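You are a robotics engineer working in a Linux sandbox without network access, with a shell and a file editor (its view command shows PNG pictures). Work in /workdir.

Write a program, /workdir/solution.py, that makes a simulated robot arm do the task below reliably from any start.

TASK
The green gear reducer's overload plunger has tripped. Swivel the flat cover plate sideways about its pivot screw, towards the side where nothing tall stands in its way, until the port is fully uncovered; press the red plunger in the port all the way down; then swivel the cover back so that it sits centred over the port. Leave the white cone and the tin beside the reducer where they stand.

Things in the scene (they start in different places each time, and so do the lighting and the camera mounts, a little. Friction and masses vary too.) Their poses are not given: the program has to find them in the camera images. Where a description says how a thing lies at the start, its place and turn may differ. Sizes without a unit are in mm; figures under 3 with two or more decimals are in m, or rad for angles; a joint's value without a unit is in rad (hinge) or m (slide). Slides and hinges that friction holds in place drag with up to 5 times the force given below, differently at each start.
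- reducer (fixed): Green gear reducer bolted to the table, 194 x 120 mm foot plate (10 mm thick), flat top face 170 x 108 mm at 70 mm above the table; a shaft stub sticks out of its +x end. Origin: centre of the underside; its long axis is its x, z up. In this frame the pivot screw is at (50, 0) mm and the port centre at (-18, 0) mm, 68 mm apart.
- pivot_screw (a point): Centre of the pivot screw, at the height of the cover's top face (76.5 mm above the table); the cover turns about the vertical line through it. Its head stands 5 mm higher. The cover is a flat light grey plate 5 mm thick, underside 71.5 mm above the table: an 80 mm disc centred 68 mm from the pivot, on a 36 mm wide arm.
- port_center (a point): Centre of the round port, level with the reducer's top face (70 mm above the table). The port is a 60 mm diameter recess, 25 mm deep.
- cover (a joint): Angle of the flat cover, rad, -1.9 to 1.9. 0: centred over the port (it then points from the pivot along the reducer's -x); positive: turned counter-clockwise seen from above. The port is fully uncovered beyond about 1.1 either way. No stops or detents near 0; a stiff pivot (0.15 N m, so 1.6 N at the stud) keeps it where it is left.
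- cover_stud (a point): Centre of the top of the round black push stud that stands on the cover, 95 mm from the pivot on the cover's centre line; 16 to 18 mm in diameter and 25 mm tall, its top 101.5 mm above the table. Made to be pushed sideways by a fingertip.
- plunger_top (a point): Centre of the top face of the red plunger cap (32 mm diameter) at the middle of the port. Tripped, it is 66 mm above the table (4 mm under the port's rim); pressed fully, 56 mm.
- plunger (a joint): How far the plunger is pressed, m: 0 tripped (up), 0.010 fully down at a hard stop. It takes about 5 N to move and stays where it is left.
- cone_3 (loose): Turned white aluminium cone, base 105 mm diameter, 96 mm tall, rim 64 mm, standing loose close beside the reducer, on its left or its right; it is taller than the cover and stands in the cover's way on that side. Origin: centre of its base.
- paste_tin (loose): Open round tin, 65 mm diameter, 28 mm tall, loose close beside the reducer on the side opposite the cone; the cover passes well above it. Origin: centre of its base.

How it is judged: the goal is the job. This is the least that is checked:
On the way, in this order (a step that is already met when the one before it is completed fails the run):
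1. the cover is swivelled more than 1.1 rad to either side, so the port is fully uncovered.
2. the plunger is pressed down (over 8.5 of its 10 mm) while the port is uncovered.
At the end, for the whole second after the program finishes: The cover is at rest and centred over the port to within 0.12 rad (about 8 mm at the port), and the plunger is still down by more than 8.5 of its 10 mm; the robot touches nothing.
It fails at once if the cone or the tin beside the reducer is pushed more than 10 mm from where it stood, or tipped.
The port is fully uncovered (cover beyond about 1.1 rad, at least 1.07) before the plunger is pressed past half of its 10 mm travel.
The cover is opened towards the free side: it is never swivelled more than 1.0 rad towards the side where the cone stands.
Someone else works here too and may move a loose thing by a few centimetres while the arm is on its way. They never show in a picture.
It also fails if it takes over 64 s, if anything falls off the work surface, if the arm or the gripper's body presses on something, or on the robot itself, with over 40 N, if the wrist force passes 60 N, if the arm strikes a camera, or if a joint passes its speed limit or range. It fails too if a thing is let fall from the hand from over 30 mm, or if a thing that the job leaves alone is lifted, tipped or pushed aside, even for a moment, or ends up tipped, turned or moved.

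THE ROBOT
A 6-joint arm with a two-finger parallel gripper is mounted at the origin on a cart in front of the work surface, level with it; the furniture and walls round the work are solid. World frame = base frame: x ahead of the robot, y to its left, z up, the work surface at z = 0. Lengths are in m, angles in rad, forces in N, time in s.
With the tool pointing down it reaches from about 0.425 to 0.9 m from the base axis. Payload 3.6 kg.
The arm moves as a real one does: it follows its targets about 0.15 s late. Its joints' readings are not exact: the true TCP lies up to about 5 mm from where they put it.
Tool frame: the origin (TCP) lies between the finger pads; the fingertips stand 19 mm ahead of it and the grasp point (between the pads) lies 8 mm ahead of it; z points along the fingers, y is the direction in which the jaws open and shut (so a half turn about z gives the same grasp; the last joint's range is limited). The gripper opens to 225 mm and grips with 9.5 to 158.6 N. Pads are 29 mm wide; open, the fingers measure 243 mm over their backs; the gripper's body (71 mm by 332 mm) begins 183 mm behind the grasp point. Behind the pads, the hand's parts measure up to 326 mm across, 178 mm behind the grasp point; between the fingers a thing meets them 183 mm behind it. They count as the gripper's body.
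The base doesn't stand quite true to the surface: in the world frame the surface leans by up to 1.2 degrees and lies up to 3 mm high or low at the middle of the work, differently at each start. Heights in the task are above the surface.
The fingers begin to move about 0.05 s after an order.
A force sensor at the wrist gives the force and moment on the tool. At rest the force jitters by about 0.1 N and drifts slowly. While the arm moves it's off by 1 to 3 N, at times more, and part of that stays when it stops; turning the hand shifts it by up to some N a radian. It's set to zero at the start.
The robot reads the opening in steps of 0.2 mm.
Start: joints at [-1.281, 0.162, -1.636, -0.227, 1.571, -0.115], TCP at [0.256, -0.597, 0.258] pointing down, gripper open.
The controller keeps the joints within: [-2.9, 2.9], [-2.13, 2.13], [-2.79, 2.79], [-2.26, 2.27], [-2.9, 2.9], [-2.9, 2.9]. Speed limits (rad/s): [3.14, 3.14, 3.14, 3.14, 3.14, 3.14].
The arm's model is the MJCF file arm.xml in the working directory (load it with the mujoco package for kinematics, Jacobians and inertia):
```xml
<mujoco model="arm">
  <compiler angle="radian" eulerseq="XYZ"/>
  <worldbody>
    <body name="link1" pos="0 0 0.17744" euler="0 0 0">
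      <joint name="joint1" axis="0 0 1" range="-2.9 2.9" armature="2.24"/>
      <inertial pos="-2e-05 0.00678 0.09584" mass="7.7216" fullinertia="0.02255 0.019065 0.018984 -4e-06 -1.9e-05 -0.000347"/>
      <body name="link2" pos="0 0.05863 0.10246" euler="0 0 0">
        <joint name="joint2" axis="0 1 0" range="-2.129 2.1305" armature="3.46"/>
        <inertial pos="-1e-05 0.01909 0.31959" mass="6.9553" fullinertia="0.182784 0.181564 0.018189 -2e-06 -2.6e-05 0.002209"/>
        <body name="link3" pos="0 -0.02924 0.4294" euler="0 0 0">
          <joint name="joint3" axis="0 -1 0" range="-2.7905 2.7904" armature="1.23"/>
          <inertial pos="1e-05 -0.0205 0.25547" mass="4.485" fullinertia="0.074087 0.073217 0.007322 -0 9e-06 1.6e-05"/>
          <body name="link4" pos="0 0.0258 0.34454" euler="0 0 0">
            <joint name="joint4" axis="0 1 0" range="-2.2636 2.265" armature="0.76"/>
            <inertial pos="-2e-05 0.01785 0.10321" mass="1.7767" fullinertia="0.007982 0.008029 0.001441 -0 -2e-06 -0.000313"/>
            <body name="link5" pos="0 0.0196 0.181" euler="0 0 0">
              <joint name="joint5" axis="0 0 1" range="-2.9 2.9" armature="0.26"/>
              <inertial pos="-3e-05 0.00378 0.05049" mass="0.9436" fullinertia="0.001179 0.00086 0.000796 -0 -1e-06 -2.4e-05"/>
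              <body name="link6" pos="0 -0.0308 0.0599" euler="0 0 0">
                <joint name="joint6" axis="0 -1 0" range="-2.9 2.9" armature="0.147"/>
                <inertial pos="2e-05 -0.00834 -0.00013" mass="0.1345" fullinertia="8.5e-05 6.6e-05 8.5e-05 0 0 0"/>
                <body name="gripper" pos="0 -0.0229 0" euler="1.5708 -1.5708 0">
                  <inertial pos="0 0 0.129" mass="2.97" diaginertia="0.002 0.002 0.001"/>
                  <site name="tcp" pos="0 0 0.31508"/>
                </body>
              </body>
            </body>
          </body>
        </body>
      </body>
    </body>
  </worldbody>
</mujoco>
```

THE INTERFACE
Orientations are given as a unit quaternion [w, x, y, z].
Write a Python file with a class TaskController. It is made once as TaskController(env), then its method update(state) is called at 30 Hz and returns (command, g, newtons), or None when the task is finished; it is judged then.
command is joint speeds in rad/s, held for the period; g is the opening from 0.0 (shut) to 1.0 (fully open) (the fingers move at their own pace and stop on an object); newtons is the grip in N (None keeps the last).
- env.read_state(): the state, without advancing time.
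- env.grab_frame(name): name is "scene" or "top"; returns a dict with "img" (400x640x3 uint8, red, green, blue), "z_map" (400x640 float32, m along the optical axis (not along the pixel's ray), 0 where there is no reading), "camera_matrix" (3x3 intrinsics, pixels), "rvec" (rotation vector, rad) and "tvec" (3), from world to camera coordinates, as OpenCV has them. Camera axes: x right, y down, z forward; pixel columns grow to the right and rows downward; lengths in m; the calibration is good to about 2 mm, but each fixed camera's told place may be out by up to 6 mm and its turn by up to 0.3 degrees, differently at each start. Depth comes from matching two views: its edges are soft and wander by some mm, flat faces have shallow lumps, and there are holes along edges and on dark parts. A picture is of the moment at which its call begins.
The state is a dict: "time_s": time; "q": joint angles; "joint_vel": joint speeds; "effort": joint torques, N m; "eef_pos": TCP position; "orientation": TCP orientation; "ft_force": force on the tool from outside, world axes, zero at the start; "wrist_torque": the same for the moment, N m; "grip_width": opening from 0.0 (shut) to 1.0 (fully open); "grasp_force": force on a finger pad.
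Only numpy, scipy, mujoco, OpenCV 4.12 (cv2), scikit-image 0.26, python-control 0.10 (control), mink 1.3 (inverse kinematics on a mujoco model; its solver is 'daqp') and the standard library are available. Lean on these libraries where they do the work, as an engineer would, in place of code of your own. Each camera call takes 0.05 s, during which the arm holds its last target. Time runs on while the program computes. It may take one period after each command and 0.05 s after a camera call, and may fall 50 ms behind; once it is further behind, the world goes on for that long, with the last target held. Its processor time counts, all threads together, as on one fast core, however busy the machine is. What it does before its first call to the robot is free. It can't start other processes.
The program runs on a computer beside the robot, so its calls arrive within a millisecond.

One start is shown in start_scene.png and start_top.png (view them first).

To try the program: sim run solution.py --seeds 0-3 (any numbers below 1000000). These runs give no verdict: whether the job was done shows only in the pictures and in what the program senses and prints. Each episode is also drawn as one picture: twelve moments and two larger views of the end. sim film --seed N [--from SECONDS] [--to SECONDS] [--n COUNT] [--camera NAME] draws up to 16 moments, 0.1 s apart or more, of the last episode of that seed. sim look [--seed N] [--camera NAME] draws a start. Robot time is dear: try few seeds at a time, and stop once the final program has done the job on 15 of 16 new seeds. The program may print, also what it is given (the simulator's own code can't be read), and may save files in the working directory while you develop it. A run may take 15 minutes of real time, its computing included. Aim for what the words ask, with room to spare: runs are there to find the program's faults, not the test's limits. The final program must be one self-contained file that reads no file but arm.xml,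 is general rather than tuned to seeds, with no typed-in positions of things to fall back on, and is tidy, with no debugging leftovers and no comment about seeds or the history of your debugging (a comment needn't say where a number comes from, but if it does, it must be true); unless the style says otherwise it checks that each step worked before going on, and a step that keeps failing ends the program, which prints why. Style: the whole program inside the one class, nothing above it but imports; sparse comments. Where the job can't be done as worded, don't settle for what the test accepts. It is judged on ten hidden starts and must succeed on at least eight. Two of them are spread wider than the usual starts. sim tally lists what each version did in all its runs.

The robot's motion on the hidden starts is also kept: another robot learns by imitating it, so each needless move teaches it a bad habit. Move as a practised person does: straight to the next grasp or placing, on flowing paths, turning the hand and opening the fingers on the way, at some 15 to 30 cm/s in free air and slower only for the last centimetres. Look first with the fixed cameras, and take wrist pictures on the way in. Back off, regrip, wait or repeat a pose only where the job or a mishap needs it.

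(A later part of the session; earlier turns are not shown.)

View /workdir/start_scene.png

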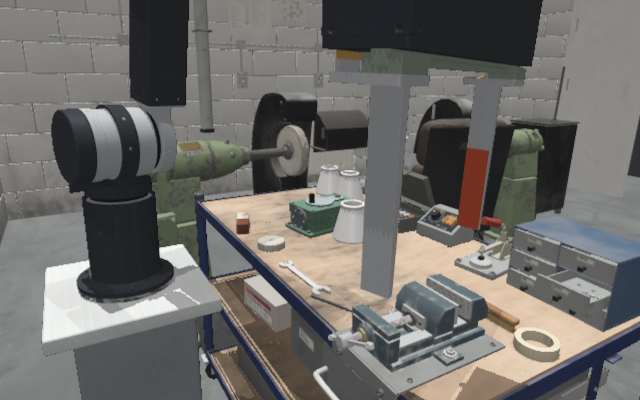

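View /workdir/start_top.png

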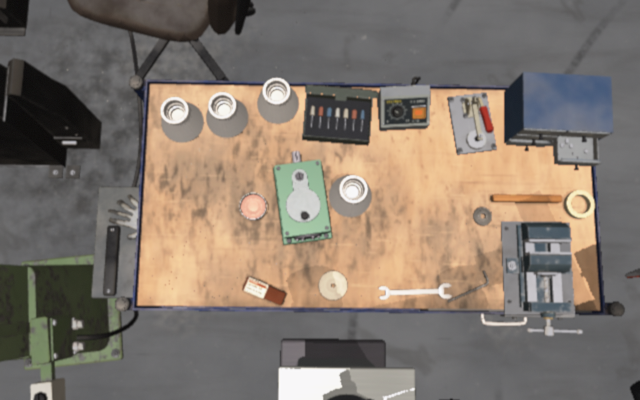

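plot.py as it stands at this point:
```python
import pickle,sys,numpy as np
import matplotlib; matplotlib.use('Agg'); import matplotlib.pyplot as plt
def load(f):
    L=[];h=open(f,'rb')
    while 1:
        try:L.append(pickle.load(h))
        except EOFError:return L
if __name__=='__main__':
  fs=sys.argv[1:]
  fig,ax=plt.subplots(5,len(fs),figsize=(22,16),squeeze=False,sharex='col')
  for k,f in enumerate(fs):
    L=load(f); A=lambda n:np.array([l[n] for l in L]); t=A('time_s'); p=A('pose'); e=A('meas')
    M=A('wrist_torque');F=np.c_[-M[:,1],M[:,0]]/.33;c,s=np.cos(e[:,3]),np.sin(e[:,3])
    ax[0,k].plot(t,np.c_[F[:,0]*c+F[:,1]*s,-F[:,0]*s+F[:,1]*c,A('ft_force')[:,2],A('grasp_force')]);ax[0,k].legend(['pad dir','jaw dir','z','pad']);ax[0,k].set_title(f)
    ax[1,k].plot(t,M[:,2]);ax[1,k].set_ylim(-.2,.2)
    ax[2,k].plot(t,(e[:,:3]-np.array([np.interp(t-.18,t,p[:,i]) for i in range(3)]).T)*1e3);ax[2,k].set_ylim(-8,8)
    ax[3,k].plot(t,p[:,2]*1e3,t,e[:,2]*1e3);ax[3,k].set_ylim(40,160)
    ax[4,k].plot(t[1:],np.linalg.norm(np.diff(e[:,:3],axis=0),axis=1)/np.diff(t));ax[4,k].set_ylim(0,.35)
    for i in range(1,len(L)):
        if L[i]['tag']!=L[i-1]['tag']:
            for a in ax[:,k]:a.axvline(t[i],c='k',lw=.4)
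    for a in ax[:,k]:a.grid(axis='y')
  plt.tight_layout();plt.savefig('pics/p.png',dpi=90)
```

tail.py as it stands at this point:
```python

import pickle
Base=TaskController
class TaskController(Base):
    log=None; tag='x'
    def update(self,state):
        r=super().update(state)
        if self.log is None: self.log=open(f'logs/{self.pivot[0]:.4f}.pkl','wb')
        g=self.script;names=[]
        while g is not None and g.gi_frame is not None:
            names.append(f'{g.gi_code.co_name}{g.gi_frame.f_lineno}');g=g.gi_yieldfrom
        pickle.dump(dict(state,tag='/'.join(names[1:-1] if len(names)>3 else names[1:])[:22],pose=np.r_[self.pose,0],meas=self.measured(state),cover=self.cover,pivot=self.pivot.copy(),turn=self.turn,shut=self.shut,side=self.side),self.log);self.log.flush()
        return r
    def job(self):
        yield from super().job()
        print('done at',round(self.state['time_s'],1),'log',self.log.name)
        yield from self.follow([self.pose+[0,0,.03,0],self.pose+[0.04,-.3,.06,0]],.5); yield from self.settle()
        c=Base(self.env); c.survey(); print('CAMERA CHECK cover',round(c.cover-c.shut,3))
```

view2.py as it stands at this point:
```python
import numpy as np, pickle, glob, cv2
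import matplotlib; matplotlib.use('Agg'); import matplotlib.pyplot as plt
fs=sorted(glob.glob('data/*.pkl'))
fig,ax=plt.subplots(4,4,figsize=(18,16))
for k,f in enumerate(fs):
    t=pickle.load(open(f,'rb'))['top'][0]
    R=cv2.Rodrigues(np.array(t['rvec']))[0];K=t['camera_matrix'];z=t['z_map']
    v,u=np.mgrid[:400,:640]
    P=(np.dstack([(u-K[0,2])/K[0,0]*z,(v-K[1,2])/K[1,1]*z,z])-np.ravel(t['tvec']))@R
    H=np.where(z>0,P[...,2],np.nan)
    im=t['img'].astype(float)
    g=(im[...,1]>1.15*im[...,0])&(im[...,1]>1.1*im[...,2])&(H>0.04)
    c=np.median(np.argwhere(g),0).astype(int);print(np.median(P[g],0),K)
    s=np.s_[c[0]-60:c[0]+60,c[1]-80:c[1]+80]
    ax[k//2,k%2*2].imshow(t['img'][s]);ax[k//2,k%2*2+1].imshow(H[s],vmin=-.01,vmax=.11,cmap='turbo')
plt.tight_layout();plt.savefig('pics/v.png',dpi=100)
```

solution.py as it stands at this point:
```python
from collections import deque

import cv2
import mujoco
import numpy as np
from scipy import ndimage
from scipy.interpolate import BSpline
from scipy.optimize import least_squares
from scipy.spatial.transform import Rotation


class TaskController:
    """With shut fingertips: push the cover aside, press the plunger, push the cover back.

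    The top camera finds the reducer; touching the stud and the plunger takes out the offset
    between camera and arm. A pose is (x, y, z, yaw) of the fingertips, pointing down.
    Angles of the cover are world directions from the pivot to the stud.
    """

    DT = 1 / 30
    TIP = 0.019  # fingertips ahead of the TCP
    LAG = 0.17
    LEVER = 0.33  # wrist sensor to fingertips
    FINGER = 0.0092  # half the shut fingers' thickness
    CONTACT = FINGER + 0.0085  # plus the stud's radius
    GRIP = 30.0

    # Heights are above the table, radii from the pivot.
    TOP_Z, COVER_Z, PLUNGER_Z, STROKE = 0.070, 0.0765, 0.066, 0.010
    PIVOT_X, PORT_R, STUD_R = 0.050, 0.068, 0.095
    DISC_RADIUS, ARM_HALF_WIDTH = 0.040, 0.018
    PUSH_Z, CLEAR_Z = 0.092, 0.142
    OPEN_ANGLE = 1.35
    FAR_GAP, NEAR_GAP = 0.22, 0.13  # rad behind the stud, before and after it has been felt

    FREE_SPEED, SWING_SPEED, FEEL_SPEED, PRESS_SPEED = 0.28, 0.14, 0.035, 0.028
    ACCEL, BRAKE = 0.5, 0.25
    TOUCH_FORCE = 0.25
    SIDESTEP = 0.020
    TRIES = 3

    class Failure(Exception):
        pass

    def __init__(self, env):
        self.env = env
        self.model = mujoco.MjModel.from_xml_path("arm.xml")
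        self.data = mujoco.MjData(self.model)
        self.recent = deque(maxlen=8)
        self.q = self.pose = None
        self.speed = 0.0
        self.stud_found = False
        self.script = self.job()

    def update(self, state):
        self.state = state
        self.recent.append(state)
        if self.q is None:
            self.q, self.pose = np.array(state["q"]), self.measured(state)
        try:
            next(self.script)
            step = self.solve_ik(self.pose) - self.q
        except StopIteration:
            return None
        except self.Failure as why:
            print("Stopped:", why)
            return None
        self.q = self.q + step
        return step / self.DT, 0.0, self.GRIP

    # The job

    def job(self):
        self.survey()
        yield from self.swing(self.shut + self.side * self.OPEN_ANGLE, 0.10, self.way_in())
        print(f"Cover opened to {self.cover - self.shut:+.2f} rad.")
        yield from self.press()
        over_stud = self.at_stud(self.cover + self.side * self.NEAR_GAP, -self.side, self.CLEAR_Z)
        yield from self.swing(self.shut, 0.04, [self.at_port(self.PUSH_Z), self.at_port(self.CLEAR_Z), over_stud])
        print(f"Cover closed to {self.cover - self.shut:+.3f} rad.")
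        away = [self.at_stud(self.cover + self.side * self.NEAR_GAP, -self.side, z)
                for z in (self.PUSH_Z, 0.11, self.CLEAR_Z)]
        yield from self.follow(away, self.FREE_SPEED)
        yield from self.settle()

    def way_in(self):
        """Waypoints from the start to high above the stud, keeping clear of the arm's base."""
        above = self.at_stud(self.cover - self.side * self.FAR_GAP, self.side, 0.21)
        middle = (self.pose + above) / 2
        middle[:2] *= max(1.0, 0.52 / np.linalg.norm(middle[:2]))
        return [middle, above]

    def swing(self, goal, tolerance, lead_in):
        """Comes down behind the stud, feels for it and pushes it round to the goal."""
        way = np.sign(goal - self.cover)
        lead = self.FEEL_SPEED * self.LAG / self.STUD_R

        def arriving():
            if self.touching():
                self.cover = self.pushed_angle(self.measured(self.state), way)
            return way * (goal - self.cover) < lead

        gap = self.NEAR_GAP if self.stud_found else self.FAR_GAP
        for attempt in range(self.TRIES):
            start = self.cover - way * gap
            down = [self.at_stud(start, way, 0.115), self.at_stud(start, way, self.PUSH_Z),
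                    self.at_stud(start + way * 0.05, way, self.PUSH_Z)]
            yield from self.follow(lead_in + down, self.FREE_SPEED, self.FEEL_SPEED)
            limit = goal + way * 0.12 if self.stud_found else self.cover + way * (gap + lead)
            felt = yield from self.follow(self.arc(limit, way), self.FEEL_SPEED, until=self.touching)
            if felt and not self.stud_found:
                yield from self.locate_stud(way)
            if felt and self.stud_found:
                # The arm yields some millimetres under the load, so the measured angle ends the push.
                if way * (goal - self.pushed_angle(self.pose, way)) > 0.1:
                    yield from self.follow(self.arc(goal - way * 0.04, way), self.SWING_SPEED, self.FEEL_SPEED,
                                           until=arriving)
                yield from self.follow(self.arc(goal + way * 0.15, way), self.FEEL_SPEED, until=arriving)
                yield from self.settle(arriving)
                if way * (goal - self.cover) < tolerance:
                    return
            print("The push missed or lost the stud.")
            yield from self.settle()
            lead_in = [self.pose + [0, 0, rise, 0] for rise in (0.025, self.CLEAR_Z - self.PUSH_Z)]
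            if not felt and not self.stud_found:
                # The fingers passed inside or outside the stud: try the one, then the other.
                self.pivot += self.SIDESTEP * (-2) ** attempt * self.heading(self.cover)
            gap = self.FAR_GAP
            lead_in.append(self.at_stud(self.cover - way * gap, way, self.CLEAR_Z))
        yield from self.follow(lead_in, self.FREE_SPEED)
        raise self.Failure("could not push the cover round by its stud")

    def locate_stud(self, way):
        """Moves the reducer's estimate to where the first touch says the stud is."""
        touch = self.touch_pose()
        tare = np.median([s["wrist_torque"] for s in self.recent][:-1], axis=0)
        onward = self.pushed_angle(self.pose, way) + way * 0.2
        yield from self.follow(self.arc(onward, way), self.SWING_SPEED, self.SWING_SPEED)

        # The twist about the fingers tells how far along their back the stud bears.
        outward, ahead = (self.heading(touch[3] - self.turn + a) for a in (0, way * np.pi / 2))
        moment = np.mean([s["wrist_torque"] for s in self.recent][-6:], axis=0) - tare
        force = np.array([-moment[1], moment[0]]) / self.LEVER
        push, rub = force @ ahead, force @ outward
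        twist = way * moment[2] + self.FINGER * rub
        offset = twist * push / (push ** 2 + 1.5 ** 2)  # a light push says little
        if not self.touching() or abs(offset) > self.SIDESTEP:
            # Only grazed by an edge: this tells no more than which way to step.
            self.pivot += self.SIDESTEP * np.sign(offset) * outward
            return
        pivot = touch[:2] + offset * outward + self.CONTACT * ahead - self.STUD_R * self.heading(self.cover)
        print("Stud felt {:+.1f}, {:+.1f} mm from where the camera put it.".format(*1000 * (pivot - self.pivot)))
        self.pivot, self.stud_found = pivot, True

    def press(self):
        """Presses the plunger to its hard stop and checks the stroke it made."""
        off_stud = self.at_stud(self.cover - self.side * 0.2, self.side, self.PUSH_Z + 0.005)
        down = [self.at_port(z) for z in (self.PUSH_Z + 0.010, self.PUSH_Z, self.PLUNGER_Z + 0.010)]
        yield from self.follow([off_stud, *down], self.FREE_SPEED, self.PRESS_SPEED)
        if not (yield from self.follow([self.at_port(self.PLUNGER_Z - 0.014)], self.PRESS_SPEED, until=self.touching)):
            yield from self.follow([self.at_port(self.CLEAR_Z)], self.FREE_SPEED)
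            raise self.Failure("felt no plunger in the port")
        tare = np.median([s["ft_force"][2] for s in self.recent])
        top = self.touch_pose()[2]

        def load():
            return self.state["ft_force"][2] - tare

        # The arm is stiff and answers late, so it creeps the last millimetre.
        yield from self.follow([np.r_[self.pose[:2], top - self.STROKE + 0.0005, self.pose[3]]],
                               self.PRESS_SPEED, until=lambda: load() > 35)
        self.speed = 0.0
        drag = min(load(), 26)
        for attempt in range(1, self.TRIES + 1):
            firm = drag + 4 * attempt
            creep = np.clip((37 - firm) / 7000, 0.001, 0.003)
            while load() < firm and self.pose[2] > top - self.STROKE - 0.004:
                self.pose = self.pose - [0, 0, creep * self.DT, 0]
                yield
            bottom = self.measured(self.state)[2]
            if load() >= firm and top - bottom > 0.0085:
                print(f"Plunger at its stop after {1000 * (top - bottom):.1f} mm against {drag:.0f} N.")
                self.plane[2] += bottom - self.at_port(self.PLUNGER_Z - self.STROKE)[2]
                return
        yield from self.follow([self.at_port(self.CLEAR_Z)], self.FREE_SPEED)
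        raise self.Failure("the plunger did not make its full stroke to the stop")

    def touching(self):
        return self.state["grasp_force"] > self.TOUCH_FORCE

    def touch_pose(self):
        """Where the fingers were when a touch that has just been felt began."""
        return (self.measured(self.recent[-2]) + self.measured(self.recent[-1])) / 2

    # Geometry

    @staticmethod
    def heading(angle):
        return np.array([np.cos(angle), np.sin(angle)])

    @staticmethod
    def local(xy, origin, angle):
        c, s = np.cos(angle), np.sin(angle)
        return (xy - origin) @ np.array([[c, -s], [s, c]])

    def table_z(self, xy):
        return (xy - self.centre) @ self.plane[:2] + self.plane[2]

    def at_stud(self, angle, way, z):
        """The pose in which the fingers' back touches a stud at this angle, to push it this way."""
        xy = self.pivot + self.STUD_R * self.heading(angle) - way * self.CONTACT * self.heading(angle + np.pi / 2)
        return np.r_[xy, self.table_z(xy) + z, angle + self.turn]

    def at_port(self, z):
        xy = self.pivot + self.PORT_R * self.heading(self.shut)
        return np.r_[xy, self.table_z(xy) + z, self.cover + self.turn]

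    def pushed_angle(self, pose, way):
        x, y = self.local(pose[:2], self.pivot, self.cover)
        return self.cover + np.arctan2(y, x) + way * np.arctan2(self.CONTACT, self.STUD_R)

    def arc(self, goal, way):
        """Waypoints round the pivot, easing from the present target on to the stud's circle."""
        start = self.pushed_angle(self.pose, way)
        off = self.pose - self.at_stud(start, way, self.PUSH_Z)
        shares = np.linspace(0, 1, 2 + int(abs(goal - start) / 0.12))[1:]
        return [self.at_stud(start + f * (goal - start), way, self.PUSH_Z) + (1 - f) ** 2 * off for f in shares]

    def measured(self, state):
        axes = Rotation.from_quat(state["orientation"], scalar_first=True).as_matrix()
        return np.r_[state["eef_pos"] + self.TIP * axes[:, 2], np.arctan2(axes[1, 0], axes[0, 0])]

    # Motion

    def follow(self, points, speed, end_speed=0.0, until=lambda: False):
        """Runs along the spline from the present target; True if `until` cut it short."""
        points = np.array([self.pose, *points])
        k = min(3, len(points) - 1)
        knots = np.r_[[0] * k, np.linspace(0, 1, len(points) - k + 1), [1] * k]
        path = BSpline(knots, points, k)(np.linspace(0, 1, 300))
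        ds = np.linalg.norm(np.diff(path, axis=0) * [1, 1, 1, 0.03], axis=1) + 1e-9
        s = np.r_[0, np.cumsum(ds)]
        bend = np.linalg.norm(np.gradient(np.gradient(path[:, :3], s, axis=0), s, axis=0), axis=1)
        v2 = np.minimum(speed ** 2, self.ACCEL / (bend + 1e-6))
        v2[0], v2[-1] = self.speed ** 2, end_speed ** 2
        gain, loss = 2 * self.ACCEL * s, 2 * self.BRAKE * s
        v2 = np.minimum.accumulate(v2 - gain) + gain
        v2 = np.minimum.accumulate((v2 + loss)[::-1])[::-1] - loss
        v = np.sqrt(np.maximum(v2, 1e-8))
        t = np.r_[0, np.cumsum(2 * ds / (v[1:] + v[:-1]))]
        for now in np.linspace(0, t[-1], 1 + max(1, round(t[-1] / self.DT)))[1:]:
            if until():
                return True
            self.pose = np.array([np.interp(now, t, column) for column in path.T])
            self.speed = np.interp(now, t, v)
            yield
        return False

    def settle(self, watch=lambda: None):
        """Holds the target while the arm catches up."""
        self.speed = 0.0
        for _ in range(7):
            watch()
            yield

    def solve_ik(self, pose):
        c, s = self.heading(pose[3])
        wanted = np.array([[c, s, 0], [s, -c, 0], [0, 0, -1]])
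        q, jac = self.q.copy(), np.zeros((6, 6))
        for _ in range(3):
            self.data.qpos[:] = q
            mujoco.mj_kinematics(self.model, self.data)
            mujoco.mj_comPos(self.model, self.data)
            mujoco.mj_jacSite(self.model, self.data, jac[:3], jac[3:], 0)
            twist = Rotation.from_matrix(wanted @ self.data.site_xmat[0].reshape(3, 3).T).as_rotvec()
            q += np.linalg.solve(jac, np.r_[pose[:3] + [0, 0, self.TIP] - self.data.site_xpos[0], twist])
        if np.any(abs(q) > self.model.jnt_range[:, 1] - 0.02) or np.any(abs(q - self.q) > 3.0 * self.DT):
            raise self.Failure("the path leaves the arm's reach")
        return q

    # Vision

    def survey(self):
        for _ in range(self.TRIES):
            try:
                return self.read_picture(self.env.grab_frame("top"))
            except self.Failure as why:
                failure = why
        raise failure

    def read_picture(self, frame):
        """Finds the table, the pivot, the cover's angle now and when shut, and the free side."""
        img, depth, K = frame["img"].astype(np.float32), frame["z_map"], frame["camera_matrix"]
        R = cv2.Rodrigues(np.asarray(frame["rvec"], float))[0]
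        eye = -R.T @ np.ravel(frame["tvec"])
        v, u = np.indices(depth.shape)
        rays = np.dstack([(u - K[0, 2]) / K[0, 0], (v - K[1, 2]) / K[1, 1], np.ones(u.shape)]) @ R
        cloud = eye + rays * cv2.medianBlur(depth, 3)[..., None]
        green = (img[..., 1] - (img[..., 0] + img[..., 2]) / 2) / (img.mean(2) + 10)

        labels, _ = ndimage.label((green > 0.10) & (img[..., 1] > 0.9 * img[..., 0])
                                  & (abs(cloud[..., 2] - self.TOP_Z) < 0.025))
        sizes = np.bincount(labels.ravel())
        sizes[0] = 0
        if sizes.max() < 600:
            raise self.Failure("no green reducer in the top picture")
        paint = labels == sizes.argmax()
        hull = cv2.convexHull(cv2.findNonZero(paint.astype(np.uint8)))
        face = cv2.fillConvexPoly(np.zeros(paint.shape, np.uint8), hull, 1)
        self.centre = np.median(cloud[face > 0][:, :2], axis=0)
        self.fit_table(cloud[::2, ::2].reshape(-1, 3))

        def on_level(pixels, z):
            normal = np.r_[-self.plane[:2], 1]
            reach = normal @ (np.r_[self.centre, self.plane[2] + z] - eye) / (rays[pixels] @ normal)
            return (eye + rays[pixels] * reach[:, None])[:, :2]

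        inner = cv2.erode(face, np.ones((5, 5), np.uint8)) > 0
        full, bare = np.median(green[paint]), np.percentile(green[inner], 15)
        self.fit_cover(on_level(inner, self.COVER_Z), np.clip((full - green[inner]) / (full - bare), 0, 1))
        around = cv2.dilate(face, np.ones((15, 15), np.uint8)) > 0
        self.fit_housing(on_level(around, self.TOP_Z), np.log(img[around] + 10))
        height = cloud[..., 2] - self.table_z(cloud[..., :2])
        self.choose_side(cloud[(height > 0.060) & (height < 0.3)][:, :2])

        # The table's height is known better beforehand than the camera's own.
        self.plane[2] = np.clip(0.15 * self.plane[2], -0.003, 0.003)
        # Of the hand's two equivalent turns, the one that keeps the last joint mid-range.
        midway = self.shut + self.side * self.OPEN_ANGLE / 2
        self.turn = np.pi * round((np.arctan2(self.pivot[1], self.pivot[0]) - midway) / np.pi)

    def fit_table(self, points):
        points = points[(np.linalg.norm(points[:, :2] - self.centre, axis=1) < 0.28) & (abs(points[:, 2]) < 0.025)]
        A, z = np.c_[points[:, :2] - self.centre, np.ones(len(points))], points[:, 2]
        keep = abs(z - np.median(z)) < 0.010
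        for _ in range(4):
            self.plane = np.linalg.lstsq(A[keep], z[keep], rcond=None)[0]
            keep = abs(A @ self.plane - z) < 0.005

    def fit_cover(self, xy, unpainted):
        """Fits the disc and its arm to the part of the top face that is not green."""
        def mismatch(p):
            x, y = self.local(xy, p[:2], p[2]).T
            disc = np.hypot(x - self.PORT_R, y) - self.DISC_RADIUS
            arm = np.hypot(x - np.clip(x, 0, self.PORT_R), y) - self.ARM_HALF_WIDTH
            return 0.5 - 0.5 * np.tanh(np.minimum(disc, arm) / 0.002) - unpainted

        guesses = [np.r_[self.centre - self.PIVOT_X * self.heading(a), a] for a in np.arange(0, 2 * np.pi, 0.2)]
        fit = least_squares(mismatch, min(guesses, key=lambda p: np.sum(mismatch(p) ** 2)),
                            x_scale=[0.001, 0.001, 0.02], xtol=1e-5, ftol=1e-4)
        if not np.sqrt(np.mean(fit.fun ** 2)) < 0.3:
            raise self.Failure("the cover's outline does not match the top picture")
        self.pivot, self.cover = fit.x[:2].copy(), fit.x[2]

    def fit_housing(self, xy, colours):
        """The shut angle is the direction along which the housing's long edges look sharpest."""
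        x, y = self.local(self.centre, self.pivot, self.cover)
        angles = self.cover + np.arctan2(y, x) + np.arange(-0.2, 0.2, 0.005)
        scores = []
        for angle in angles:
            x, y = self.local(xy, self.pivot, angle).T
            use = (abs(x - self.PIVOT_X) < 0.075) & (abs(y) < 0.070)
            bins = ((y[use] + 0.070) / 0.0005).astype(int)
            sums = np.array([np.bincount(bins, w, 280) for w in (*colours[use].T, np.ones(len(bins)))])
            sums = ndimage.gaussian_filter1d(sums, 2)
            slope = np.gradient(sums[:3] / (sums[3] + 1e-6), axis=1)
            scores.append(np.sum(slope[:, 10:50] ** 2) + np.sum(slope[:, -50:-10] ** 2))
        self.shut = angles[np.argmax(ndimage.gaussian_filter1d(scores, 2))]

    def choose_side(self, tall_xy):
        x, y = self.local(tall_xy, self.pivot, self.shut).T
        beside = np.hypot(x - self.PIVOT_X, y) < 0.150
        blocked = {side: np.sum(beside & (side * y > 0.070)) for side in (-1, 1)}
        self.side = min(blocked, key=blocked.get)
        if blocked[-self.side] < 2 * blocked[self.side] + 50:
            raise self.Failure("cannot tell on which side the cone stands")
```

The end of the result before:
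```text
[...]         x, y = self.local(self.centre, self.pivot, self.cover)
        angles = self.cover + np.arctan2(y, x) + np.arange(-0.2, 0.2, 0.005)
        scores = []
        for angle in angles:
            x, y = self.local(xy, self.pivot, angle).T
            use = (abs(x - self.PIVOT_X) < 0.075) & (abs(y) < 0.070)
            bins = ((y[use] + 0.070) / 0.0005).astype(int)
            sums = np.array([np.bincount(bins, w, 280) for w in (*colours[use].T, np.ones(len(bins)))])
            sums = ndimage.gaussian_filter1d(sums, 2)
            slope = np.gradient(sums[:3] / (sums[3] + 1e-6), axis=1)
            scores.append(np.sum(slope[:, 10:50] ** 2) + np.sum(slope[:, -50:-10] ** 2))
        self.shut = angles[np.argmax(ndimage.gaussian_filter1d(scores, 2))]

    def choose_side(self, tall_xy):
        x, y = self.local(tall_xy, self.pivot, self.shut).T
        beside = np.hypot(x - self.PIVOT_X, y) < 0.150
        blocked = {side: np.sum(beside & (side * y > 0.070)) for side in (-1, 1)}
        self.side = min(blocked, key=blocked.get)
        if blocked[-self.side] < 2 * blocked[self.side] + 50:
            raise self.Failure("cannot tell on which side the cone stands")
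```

```bash
cd /workdir; python - <<'E'
s=open('solution.py').read()
s=s.replace('''        tare = np.median([s["ft_force"][2] for s in self.recent])
''','')
s=s.replace('''            return self.state["ft_force"][2] - tare
''','''            return 2 * self.state["grasp_force"]  # the two fingertips share it
''')
s=s.replace('''        if not self.touching() or abs(offset) > self.SIDESTEP:''','''        if not (self.touching() or self.touching(ago=1)) or abs(offset) > self.SIDESTEP:''')
s=s.replace('''    def touching(self):
        return self.state["grasp_force"]''','''    def touching(self, ago=0):
        return self.recent[-1 - ago]["grasp_force"]''')
s=s.replace("< 2 * blocked[self.side] + 50","< blocked[self.side] + 150")
s=s.replace("    LAG = 0.17\n","    LAG = 0.17  # the arm behind its targets\n")
s=s.replace("            creep = np.clip((37 - firm) / 7000, 0.001, 0.003)\n","            creep = np.clip((37 - firm) / 7000, 0.001, 0.003)  # slower with less force in hand\n")
open('solution.py','w').write(s)
t=open('tail.py').read()
t=t.replace("        yield from super().job()\n","        f0=self.env.grab_frame('top')\n        yield from super().job()\n").replace("[0.04,-.3,.06,0]","[-0.1,-.5,.08,0]")
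t+="        pickle.dump((f0,self.env.grab_frame('top'),c.centre),open(self.log.name+'.img','wb'))\n"
open('tail.py','w').write(t)
E
cat solution.py tail.py > dev.py; rm logs/*; sim run dev.py --seeds 300-303 | grep -v drawn
python - <<'E'
import glob,pickle,cv2,numpy as np
from plot import load
rows=[]
for f in glob.glob('logs/*.img'):
    a,b,c=pickle.load(open(f,'rb'));q=a['camera_matrix']@(cv2.Rodrigues(np.array(a['rvec']))[0]@np.r_[c,.07]+np.ravel(a['tvec']));u,v=(q[:2]/q[2]).astype(int)
    s=np.s_[v-60:v+60,u-85:u+85];rows.append(np.vstack([a['img'][s],b['img'][s],np.clip(cv2.absdiff(a['img'],b['img'])[s]*3.,0,255).astype(np.uint8)]))
    g=np.array([l['grasp_force'] for l in load(f[:-4])])>.25;print('contact episodes',np.sum(np.diff(g.astype(int))==1))
cv2.imwrite('pics/v.png',cv2.resize(np.hstack(rows),None,fx=2.5,fy=2.5)[...,::-1])
E
```

View /workdir/pics/v.png

```text
seed 300: ran (17.27 s)
  peaks (forces smoothed over 0.04 s; joint_speed as a share of its limit): {'wrist_N': 23.74, 'joint_speed': 0.5}
  printed:
    Stud felt -1.5, +1.9 mm from where the camera put it.
    Cover opened to -1.34 rad.
    Plunger at its stop after 10.0 mm against 10 N.
    Cover closed to -0.005 rad.
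    done at 13.1 log logs/0.6024.pkl
    CAMERA CHECK cover 0.007
seed 301: ran (17.27 s)
  peaks (forces smoothed over 0.04 s; joint_speed as a share of its limit): {'wrist_N': 29.9, 'joint_speed': 0.55}
  printed:
    Stud felt +3.9, +7.3 mm from where the camera put it.
    Cover opened to -1.34 rad.
    Plunger at its stop after 10.1 mm against 12 N.
    Cover closed to -0.007 rad.
    done at 13.1 log logs/0.4889.pkl
    CAMERA CHECK cover 0.016
seed 302: ran (17.83 s)
  peaks (forces smoothed over 0.04 s; joint_speed as a share of its limit): {'wrist_N': 23.75, 'joint_speed': 0.55}
  printed:
    Stud felt -10.4, +7.0 mm from where the camera put it.
    Cover opened to +1.34 rad.
    Plunger at its stop after 9.1 mm against 12 N.
    Cover closed to +0.009 rad.
    done at 13.7 log logs/0.6423.pkl
    CAMERA CHECK cover 0.001
seed 303: ran (18.17 s)
  peaks (forces smoothed over 0.04 s; joint_speed as a share of its limit): {'wrist_N': 24.29, 'joint_speed': 0.55}
  printed:
    Stud felt -7.5, +5.9 mm from where the camera put it.
    Cover opened to +1.34 rad.
    Plunger at its stop after 10.2 mm against 10 N.
    Cover closed to +0.010 rad.
    done at 14.0 log logs/0.6124.pkl
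    CAMERA CHECK cover 0.004
4 run
contact episodes 3
contact episodes 3
contact episodes 3
contact episodes 3
```

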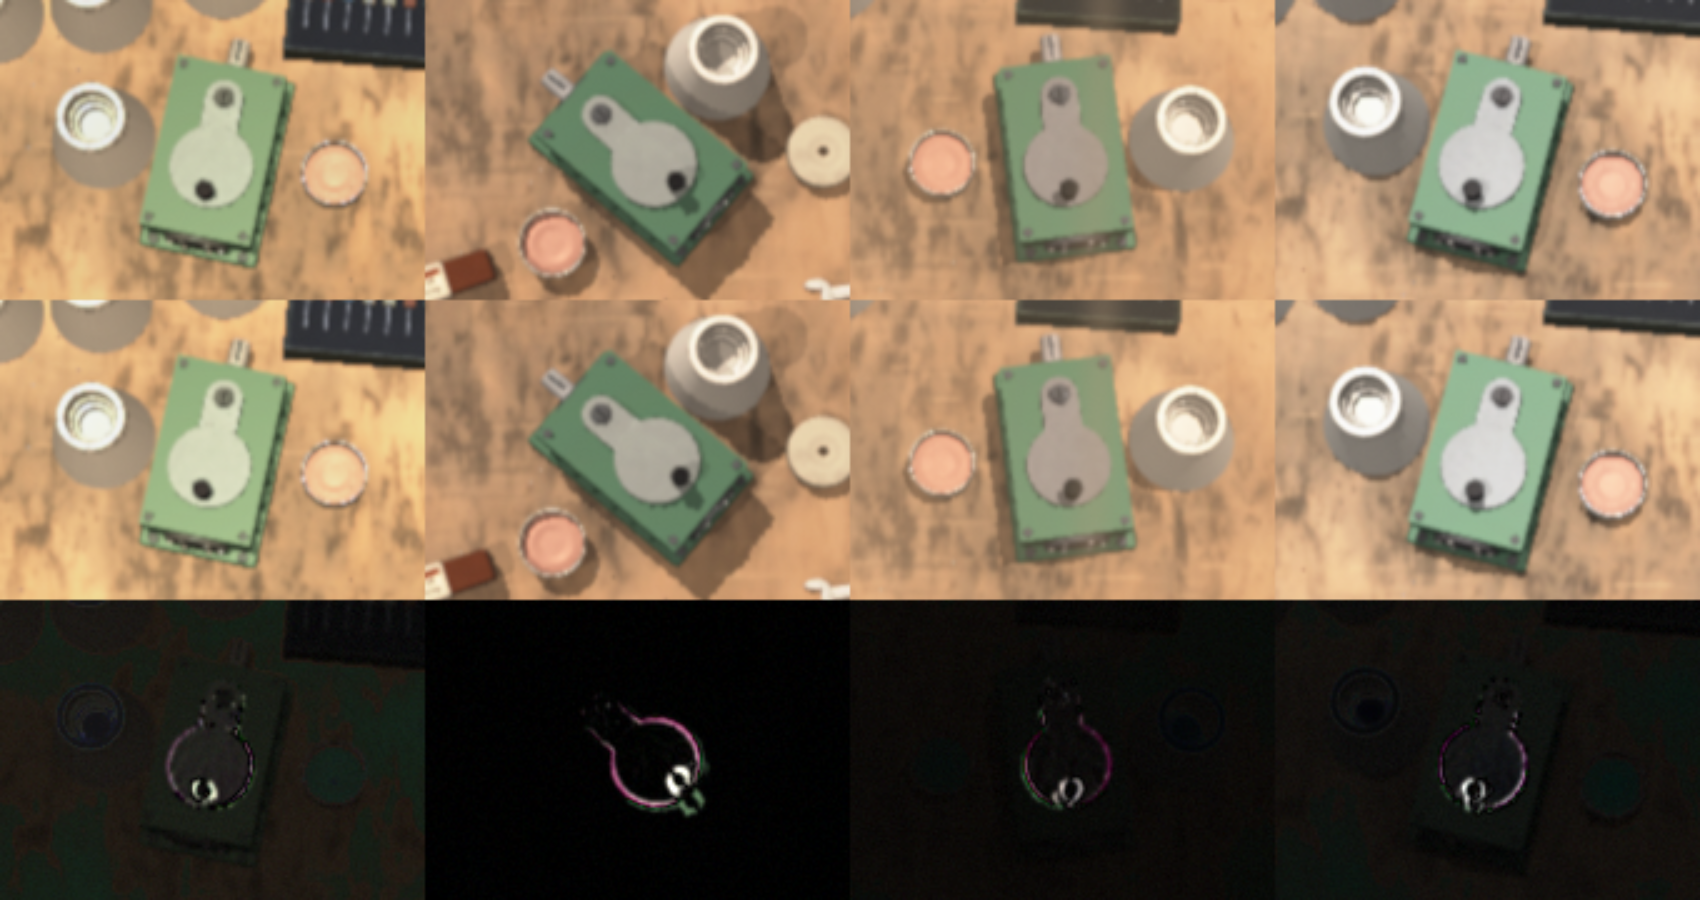

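```bash
cd /workdir; sim run solution.py --seeds 5000-5007 > f1.txt; cat f1.txt | grep -v printed; if ! grep -qiE 'stopped|missed' f1.txt; then sim run solution.py --seeds 5008-5015 | grep -v printed; fi; sim tally
```

```text
seed 5000: ran (14.45 s)
  peaks (forces smoothed over 0.04 s; joint_speed as a share of its limit): {'wrist_N': 21.97, 'joint_speed': 0.55}
    Stud felt -8.0, +4.1 mm from where the camera put it.
    Cover opened to +1.34 rad.
    Plunger at its stop after 9.6 mm against 8 N.
    Cover closed to +0.011 rad.
seed 5001: ran (14.28 s)
  peaks (forces smoothed over 0.04 s; joint_speed as a share of its limit): {'wrist_N': 26.08, 'joint_speed': 0.49}
    Stud felt -2.1, +4.9 mm from where the camera put it.
    Cover opened to -1.34 rad.
    Plunger at its stop after 9.5 mm against 12 N.
    Cover closed to -0.003 rad.
seed 5002: ran (15.32 s)
  peaks (forces smoothed over 0.04 s; joint_speed as a share of its limit): {'wrist_N': 24.81, 'joint_speed': 0.53}
    Stud felt -7.7, -3.0 mm from where the camera put it.
    Cover opened to +1.34 rad.
    Plunger at its stop after 9.6 mm against 12 N.
    Cover closed to +0.011 rad.
seed 5003: ran (14.42 s)
  peaks (forces smoothed over 0.04 s; joint_speed as a share of its limit): {'wrist_N': 30.46, 'joint_speed': 0.5}
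    Stud felt -4.0, -0.2 mm from where the camera put it.
    Cover opened to +1.36 rad.
    Plunger at its stop after 9.9 mm against 12 N.
    Cover closed to +0.001 rad.
seed 5004: ran (14.25 s)
  peaks (forces smoothed over 0.04 s; joint_speed as a share of its limit): {'wrist_N': 26.3, 'joint_speed': 0.5}
    Stud felt +0.8, +1.9 mm from where the camera put it.
    Cover opened to -1.34 rad.
    Plunger at its stop after 10.0 mm against 12 N.
    Cover closed to -0.011 rad.
seed 5005: ran (13.95 s)
  peaks (forces smoothed over 0.04 s; joint_speed as a share of its limit): {'wrist_N': 26.35, 'joint_speed': 0.52}
    Stud felt -2.7, +4.2 mm from where the camera put it.
    Cover opened to -1.34 rad.
    Plunger at its stop after 9.5 mm against 8 N.
    Cover closed to -0.005 rad.
seed 5006: ran (14.95 s)
  peaks (forces smoothed over 0.04 s; joint_speed as a share of its limit): {'wrist_N': 25.48, 'joint_speed': 0.5}
    Stud felt +0.0, +0.6 mm from where the camera put it.
    Cover opened to -1.34 rad.
    Plunger at its stop after 9.4 mm against 12 N.
    Cover closed to -0.008 rad.
seed 5007: ran (13.72 s)
  peaks (forces smoothed over 0.04 s; joint_speed as a share of its limit): {'wrist_N': 22.66, 'joint_speed': 0.48}
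    Stud felt -2.2, -1.0 mm from where the camera put it.
    Cover opened to +1.35 rad.
    Plunger at its stop after 9.3 mm against 7 N.
    Cover closed to +0.012 rad.
seed 5000 drawn, picture: /workdir/pics/film_64_5000.png
seed 5001 drawn, picture: /workdir/pics/film_64_5001.png
seed 5002 drawn, picture: /workdir/pics/film_64_5002.png
seed 5003 drawn, picture: /workdir/pics/film_64_5003.png
seed 5004 drawn, picture: /workdir/pics/film_64_5004.png
seed 5005 drawn, picture: /workdir/pics/film_64_5005.png
seed 5006 drawn, picture: /workdir/pics/film_64_5006.png
seed 5007 drawn, picture: /workdir/pics/film_64_5007.png
8 run
seed 5008: ran (14.32 s)
  peaks (forces smoothed over 0.04 s; joint_speed as a share of its limit): {'wrist_N': 26.14, 'joint_speed': 0.52}
    Stud felt -0.7, +3.9 mm from where the camera put it.
    Cover opened to +1.34 rad.
    Plunger at its stop after 9.6 mm against 11 N.
    Cover closed to +0.005 rad.
seed 5009: ran (13.98 s)
  peaks (forces smoothed over 0.04 s; joint_speed as a share of its limit): {'wrist_N': 27.93, 'joint_speed': 0.58}
    Stud felt -6.1, +7.6 mm from where the camera put it.
    Cover opened to +1.36 rad.
    Plunger at its stop after 9.4 mm against 12 N.
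    Cover closed to +0.008 rad.
seed 5010: ran (14.05 s)
  peaks (forces smoothed over 0.04 s; joint_speed as a share of its limit): {'wrist_N': 29.8, 'joint_speed': 0.54}
    Stud felt +0.6, +5.9 mm from where the camera put it.
    Cover opened to +1.34 rad.
    Plunger at its stop after 10.2 mm against 12 N.
    Cover closed to +0.006 rad.
seed 5011: ran (14.65 s)
  peaks (forces smoothed over 0.04 s; joint_speed as a share of its limit): {'wrist_N': 28.91, 'joint_speed': 0.5}
    Stud felt -1.7, +1.9 mm from where the camera put it.
    Cover opened to +1.34 rad.
    Plunger at its stop after 9.9 mm against 12 N.
    Cover closed to +0.008 rad.
seed 5012: ran (15.25 s)
  peaks (forces smoothed over 0.04 s; joint_speed as a share of its limit): {'wrist_N': 24.45, 'joint_speed': 0.54}
    Stud felt +0.3, +3.3 mm from where the camera put it.
    Cover opened to +1.33 rad.
    Plunger at its stop after 10.0 mm against 11 N.
    Cover closed to +0.008 rad.
seed 5013: ran (14.38 s)
  peaks (forces smoothed over 0.04 s; joint_speed as a share of its limit): {'wrist_N': 27.67, 'joint_speed': 0.62}
    Stud felt -11.6, +10.2 mm from where the camera put it.
    Cover opened to +1.36 rad.
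    Plunger at its stop after 9.2 mm against 12 N.
    Cover closed to +0.007 rad.
seed 5014: ran (14.25 s)
  peaks (forces smoothed over 0.04 s; joint_speed as a share of its limit): {'wrist_N': 20.33, 'joint_speed': 0.58}
    Stud felt +2.2, +8.9 mm from where the camera put it.
    Cover opened to +1.34 rad.
    Plunger at its stop after 9.5 mm against 5 N.
    Cover closed to +0.008 rad.
seed 5015: ran (13.85 s)
  peaks (forces smoothed over 0.04 s; joint_speed as a share of its limit): {'wrist_N': 22.82, 'joint_speed': 0.53}
    Stud felt -3.7, +0.3 mm from where the camera put it.
    Cover opened to -1.34 rad.
    Plunger at its stop after 9.8 mm against 8 N.
    Cover closed to -0.002 rad.
seed 5008 drawn, picture: /workdir/pics/film_72_5008.png
seed 5009 drawn, picture: /workdir/pics/film_72_5009.png
seed 5010 drawn, picture: /workdir/pics/film_72_5010.png
seed 5011 drawn, picture: /workdir/pics/film_72_5011.png
seed 5012 drawn, picture: /workdir/pics/film_72_5012.png
seed 5013 drawn, picture: /workdir/pics/film_72_5013.png
seed 5014 drawn, picture: /workdir/pics/film_72_5014.png
seed 5015 drawn, picture: /workdir/pics/film_72_5015.png
8 run
version 1, grab.py: 8 runs, on seeds 0-7; peak wrist force 0 N, highest fall 0 mm, largest shift of a thing to be left alone 0 mm
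version 2, exp.py: 2 runs, on seeds 0-1; peak wrist force 63 N, highest fall 0 mm, largest shift of a thing to be left alone 0 mm
version 3, exp.py: 2 runs, on seeds 0-1; peak wrist force 47 N, highest fall 0 mm, largest shift of a thing to be left alone 0 mm
version 4, dev.py: 4 runs, on seeds 0-3; peak wrist force 28 N, highest fall 0 mm, largest shift of a thing to be left alone 0 mm
version 5, dev.py: 4 runs, on seeds 0,2,4-5; peak wrist force 29 N, highest fall 0 mm, largest shift of a thing to be left alone 0 mm
version 6, inj.py: 4 runs, on seeds 0-3; peak wrist force 27 N, highest fall 0 mm, largest shift of a thing to be left alone 0 mm
version 7, inj.py: 4 runs, on seeds 0-3; peak wrist force 64 N, highest fall 0 mm, largest shift of a thing to be left alone 0 mm
version 8, inj.py: 2 runs, on seeds 0,2; peak wrist force 38 N, highest fall 0 mm, largest shift of a thing to be left alone 0 mm
version 9, dev.py: 6 runs, on seeds 100-105; peak wrist force 28 N, highest fall 0 mm, largest shift of a thing to be left alone 0 mm
version 10, grab.py: 16 runs, on seeds 200-215; peak wrist force 0 N, highest fall 0 mm, largest shift of a thing to be left alone 0 mm
version 11, dev.py: 4 runs, on seeds 300-303; peak wrist force 30 N, highest fall 0 mm, largest shift of a thing to be left alone 0 mm
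version 12, solution.py as it stands: 16 runs, on seeds 5000-5015; peak wrist force 30 N, highest fall 0 mm, largest shift of a thing to be left alone 0 mm
```

View /workdir/pics/film_72_5013.png

```bash
cd /workdir; python - <<'E'
import cv2,glob,numpy as np
ims=[cv2.imread(f)[675:,:] for f in sorted(glob.glob('pics/film_*_50??.png'))]
c=[cv2.convertScaleAbs(cv2.resize(i[170:330,780:1020],None,fx=2,fy=2,interpolation=cv2.INTER_CUBIC),alpha=1.6) for i in ims]
cv2.imwrite('pics/v.png',np.vstack([np.hstack(c[i:i+4]) for i in range(0,16,4)]))
E
mkdir -p dev_files; mv an.py data dev.py exp.py f1.txt grab.py inj.py logs mock.py pj.py plot.py pt.py tail.py tv.py view*.py vis0.py dev_files; rm -rf __pycache__; ls
```

View /workdir/pics/v.png

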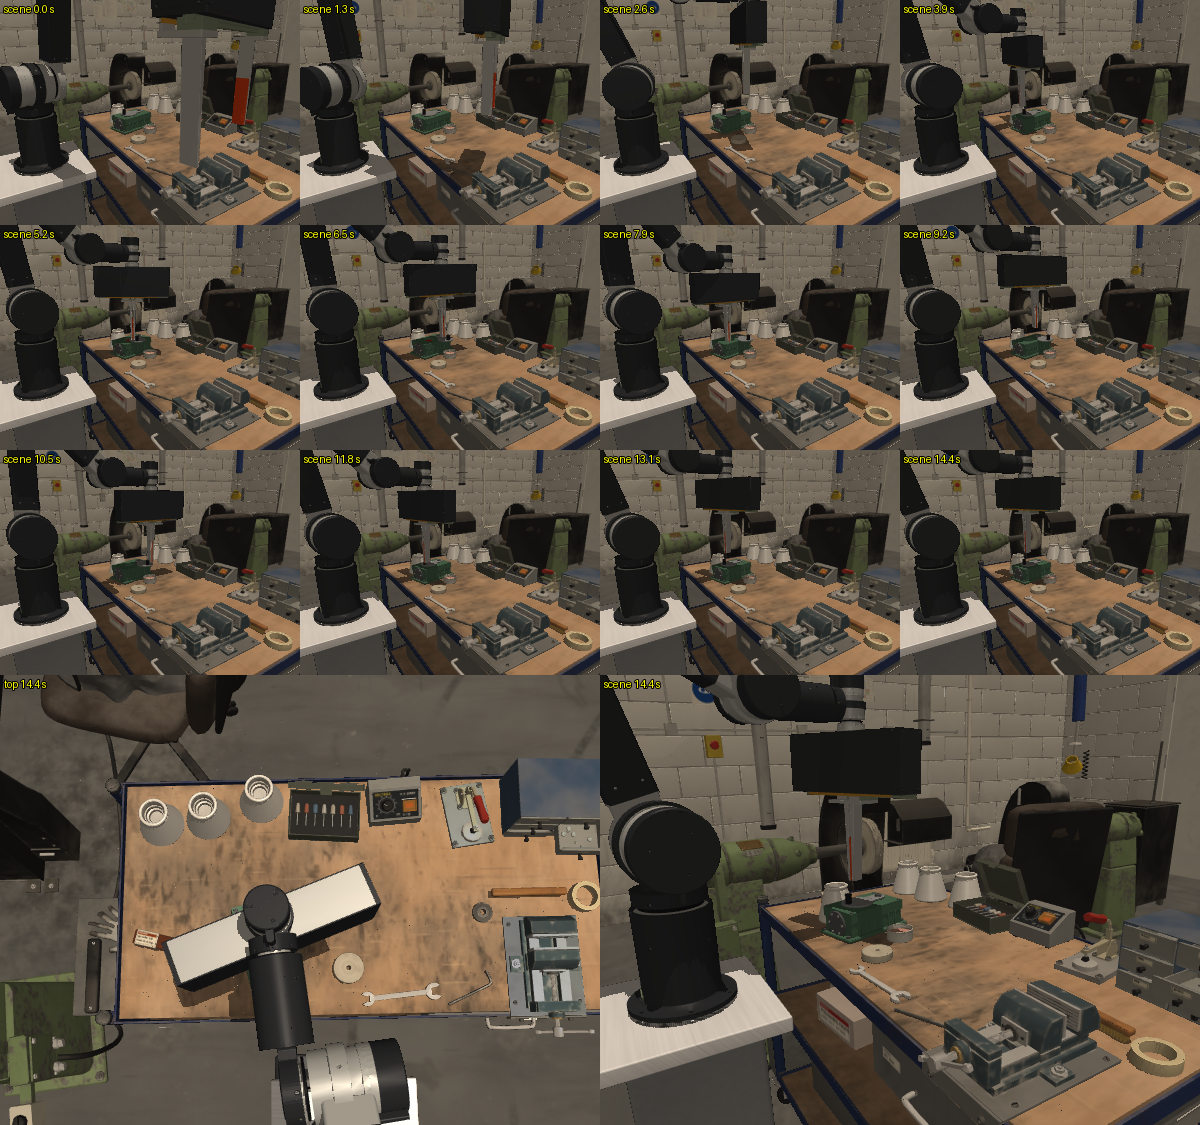

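```text
arm.xml
dev_files
pics
solution.py
start_scene.png
start_top.png
```

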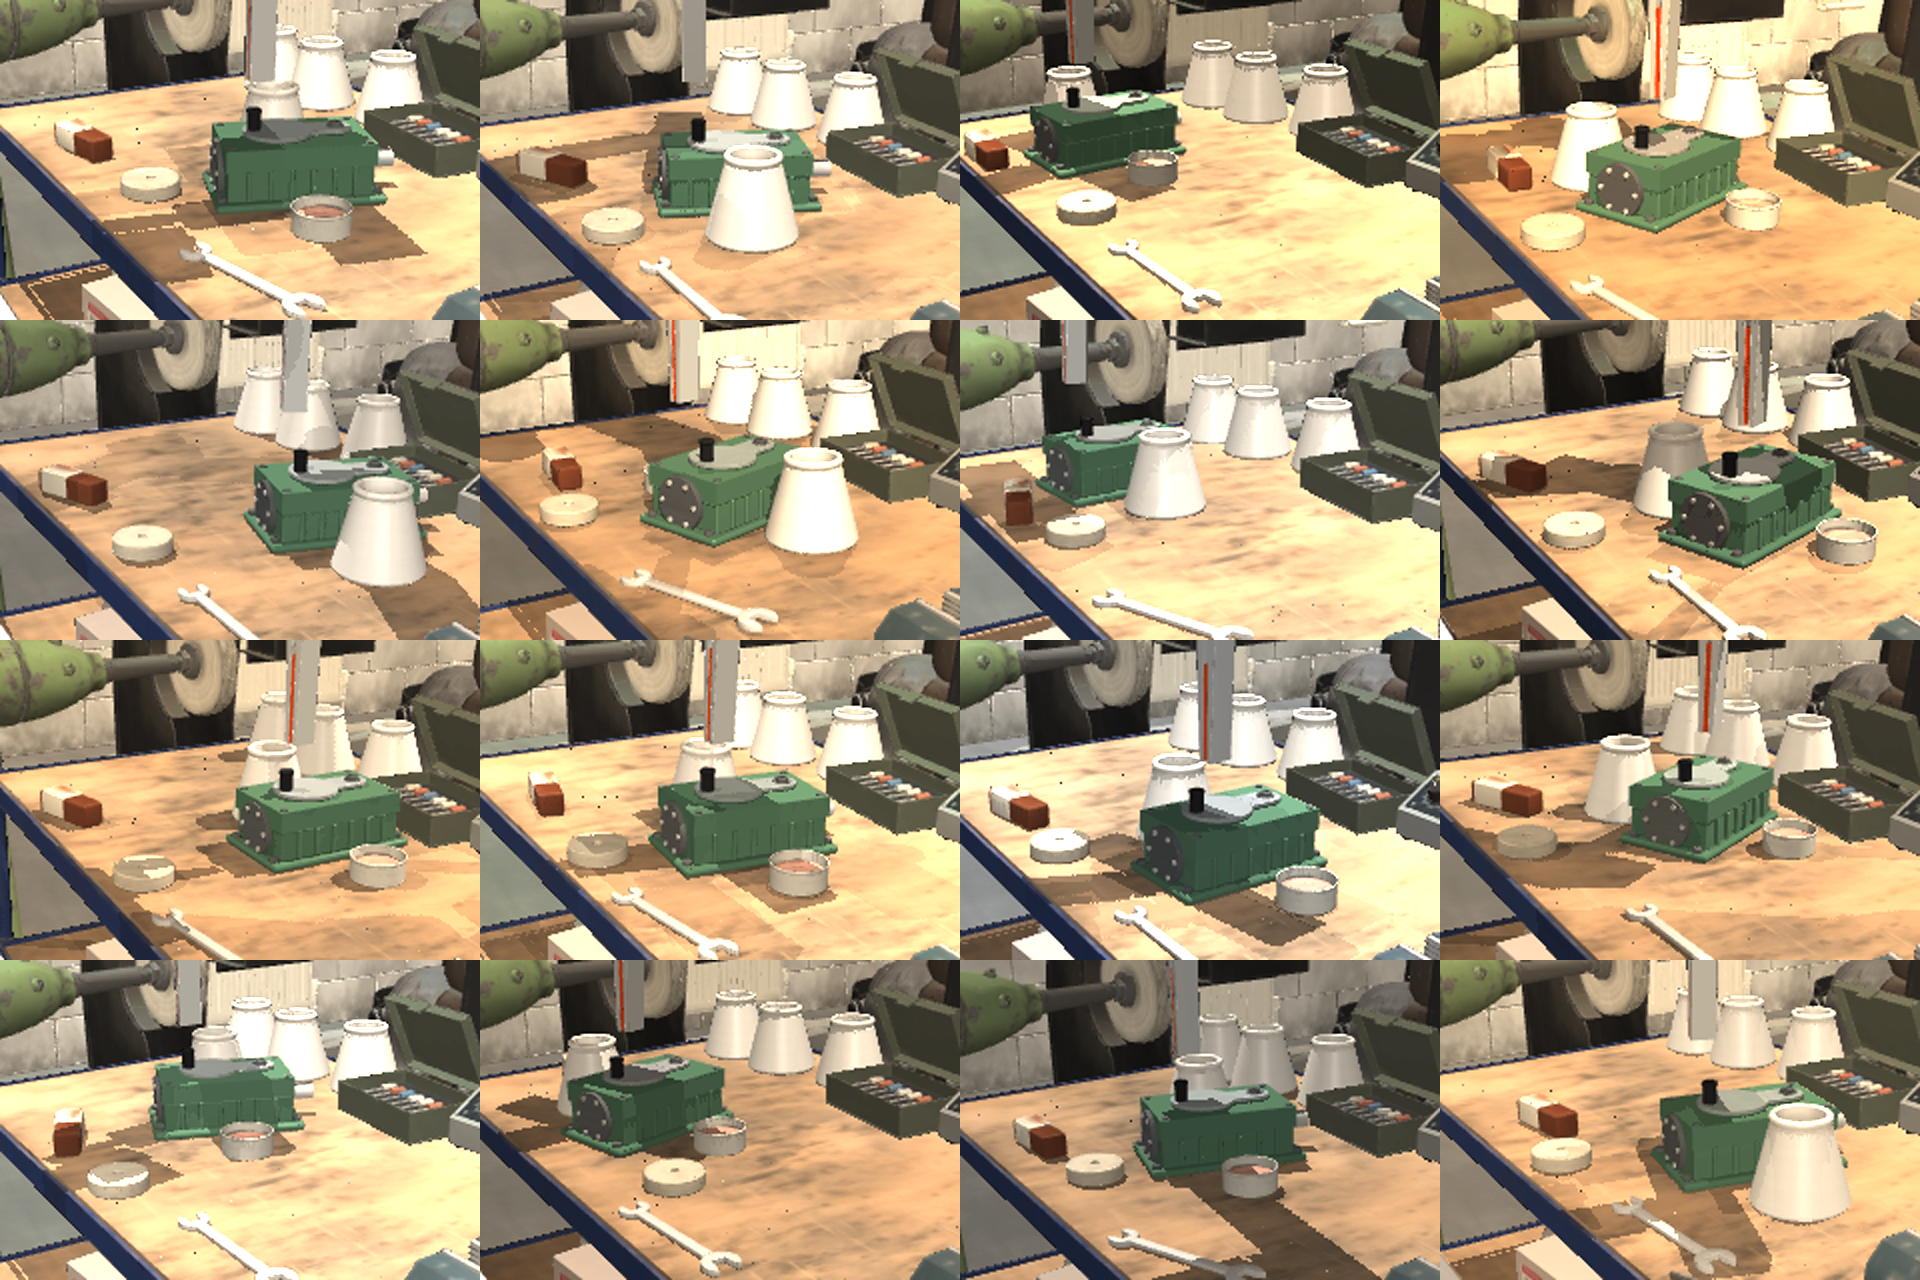

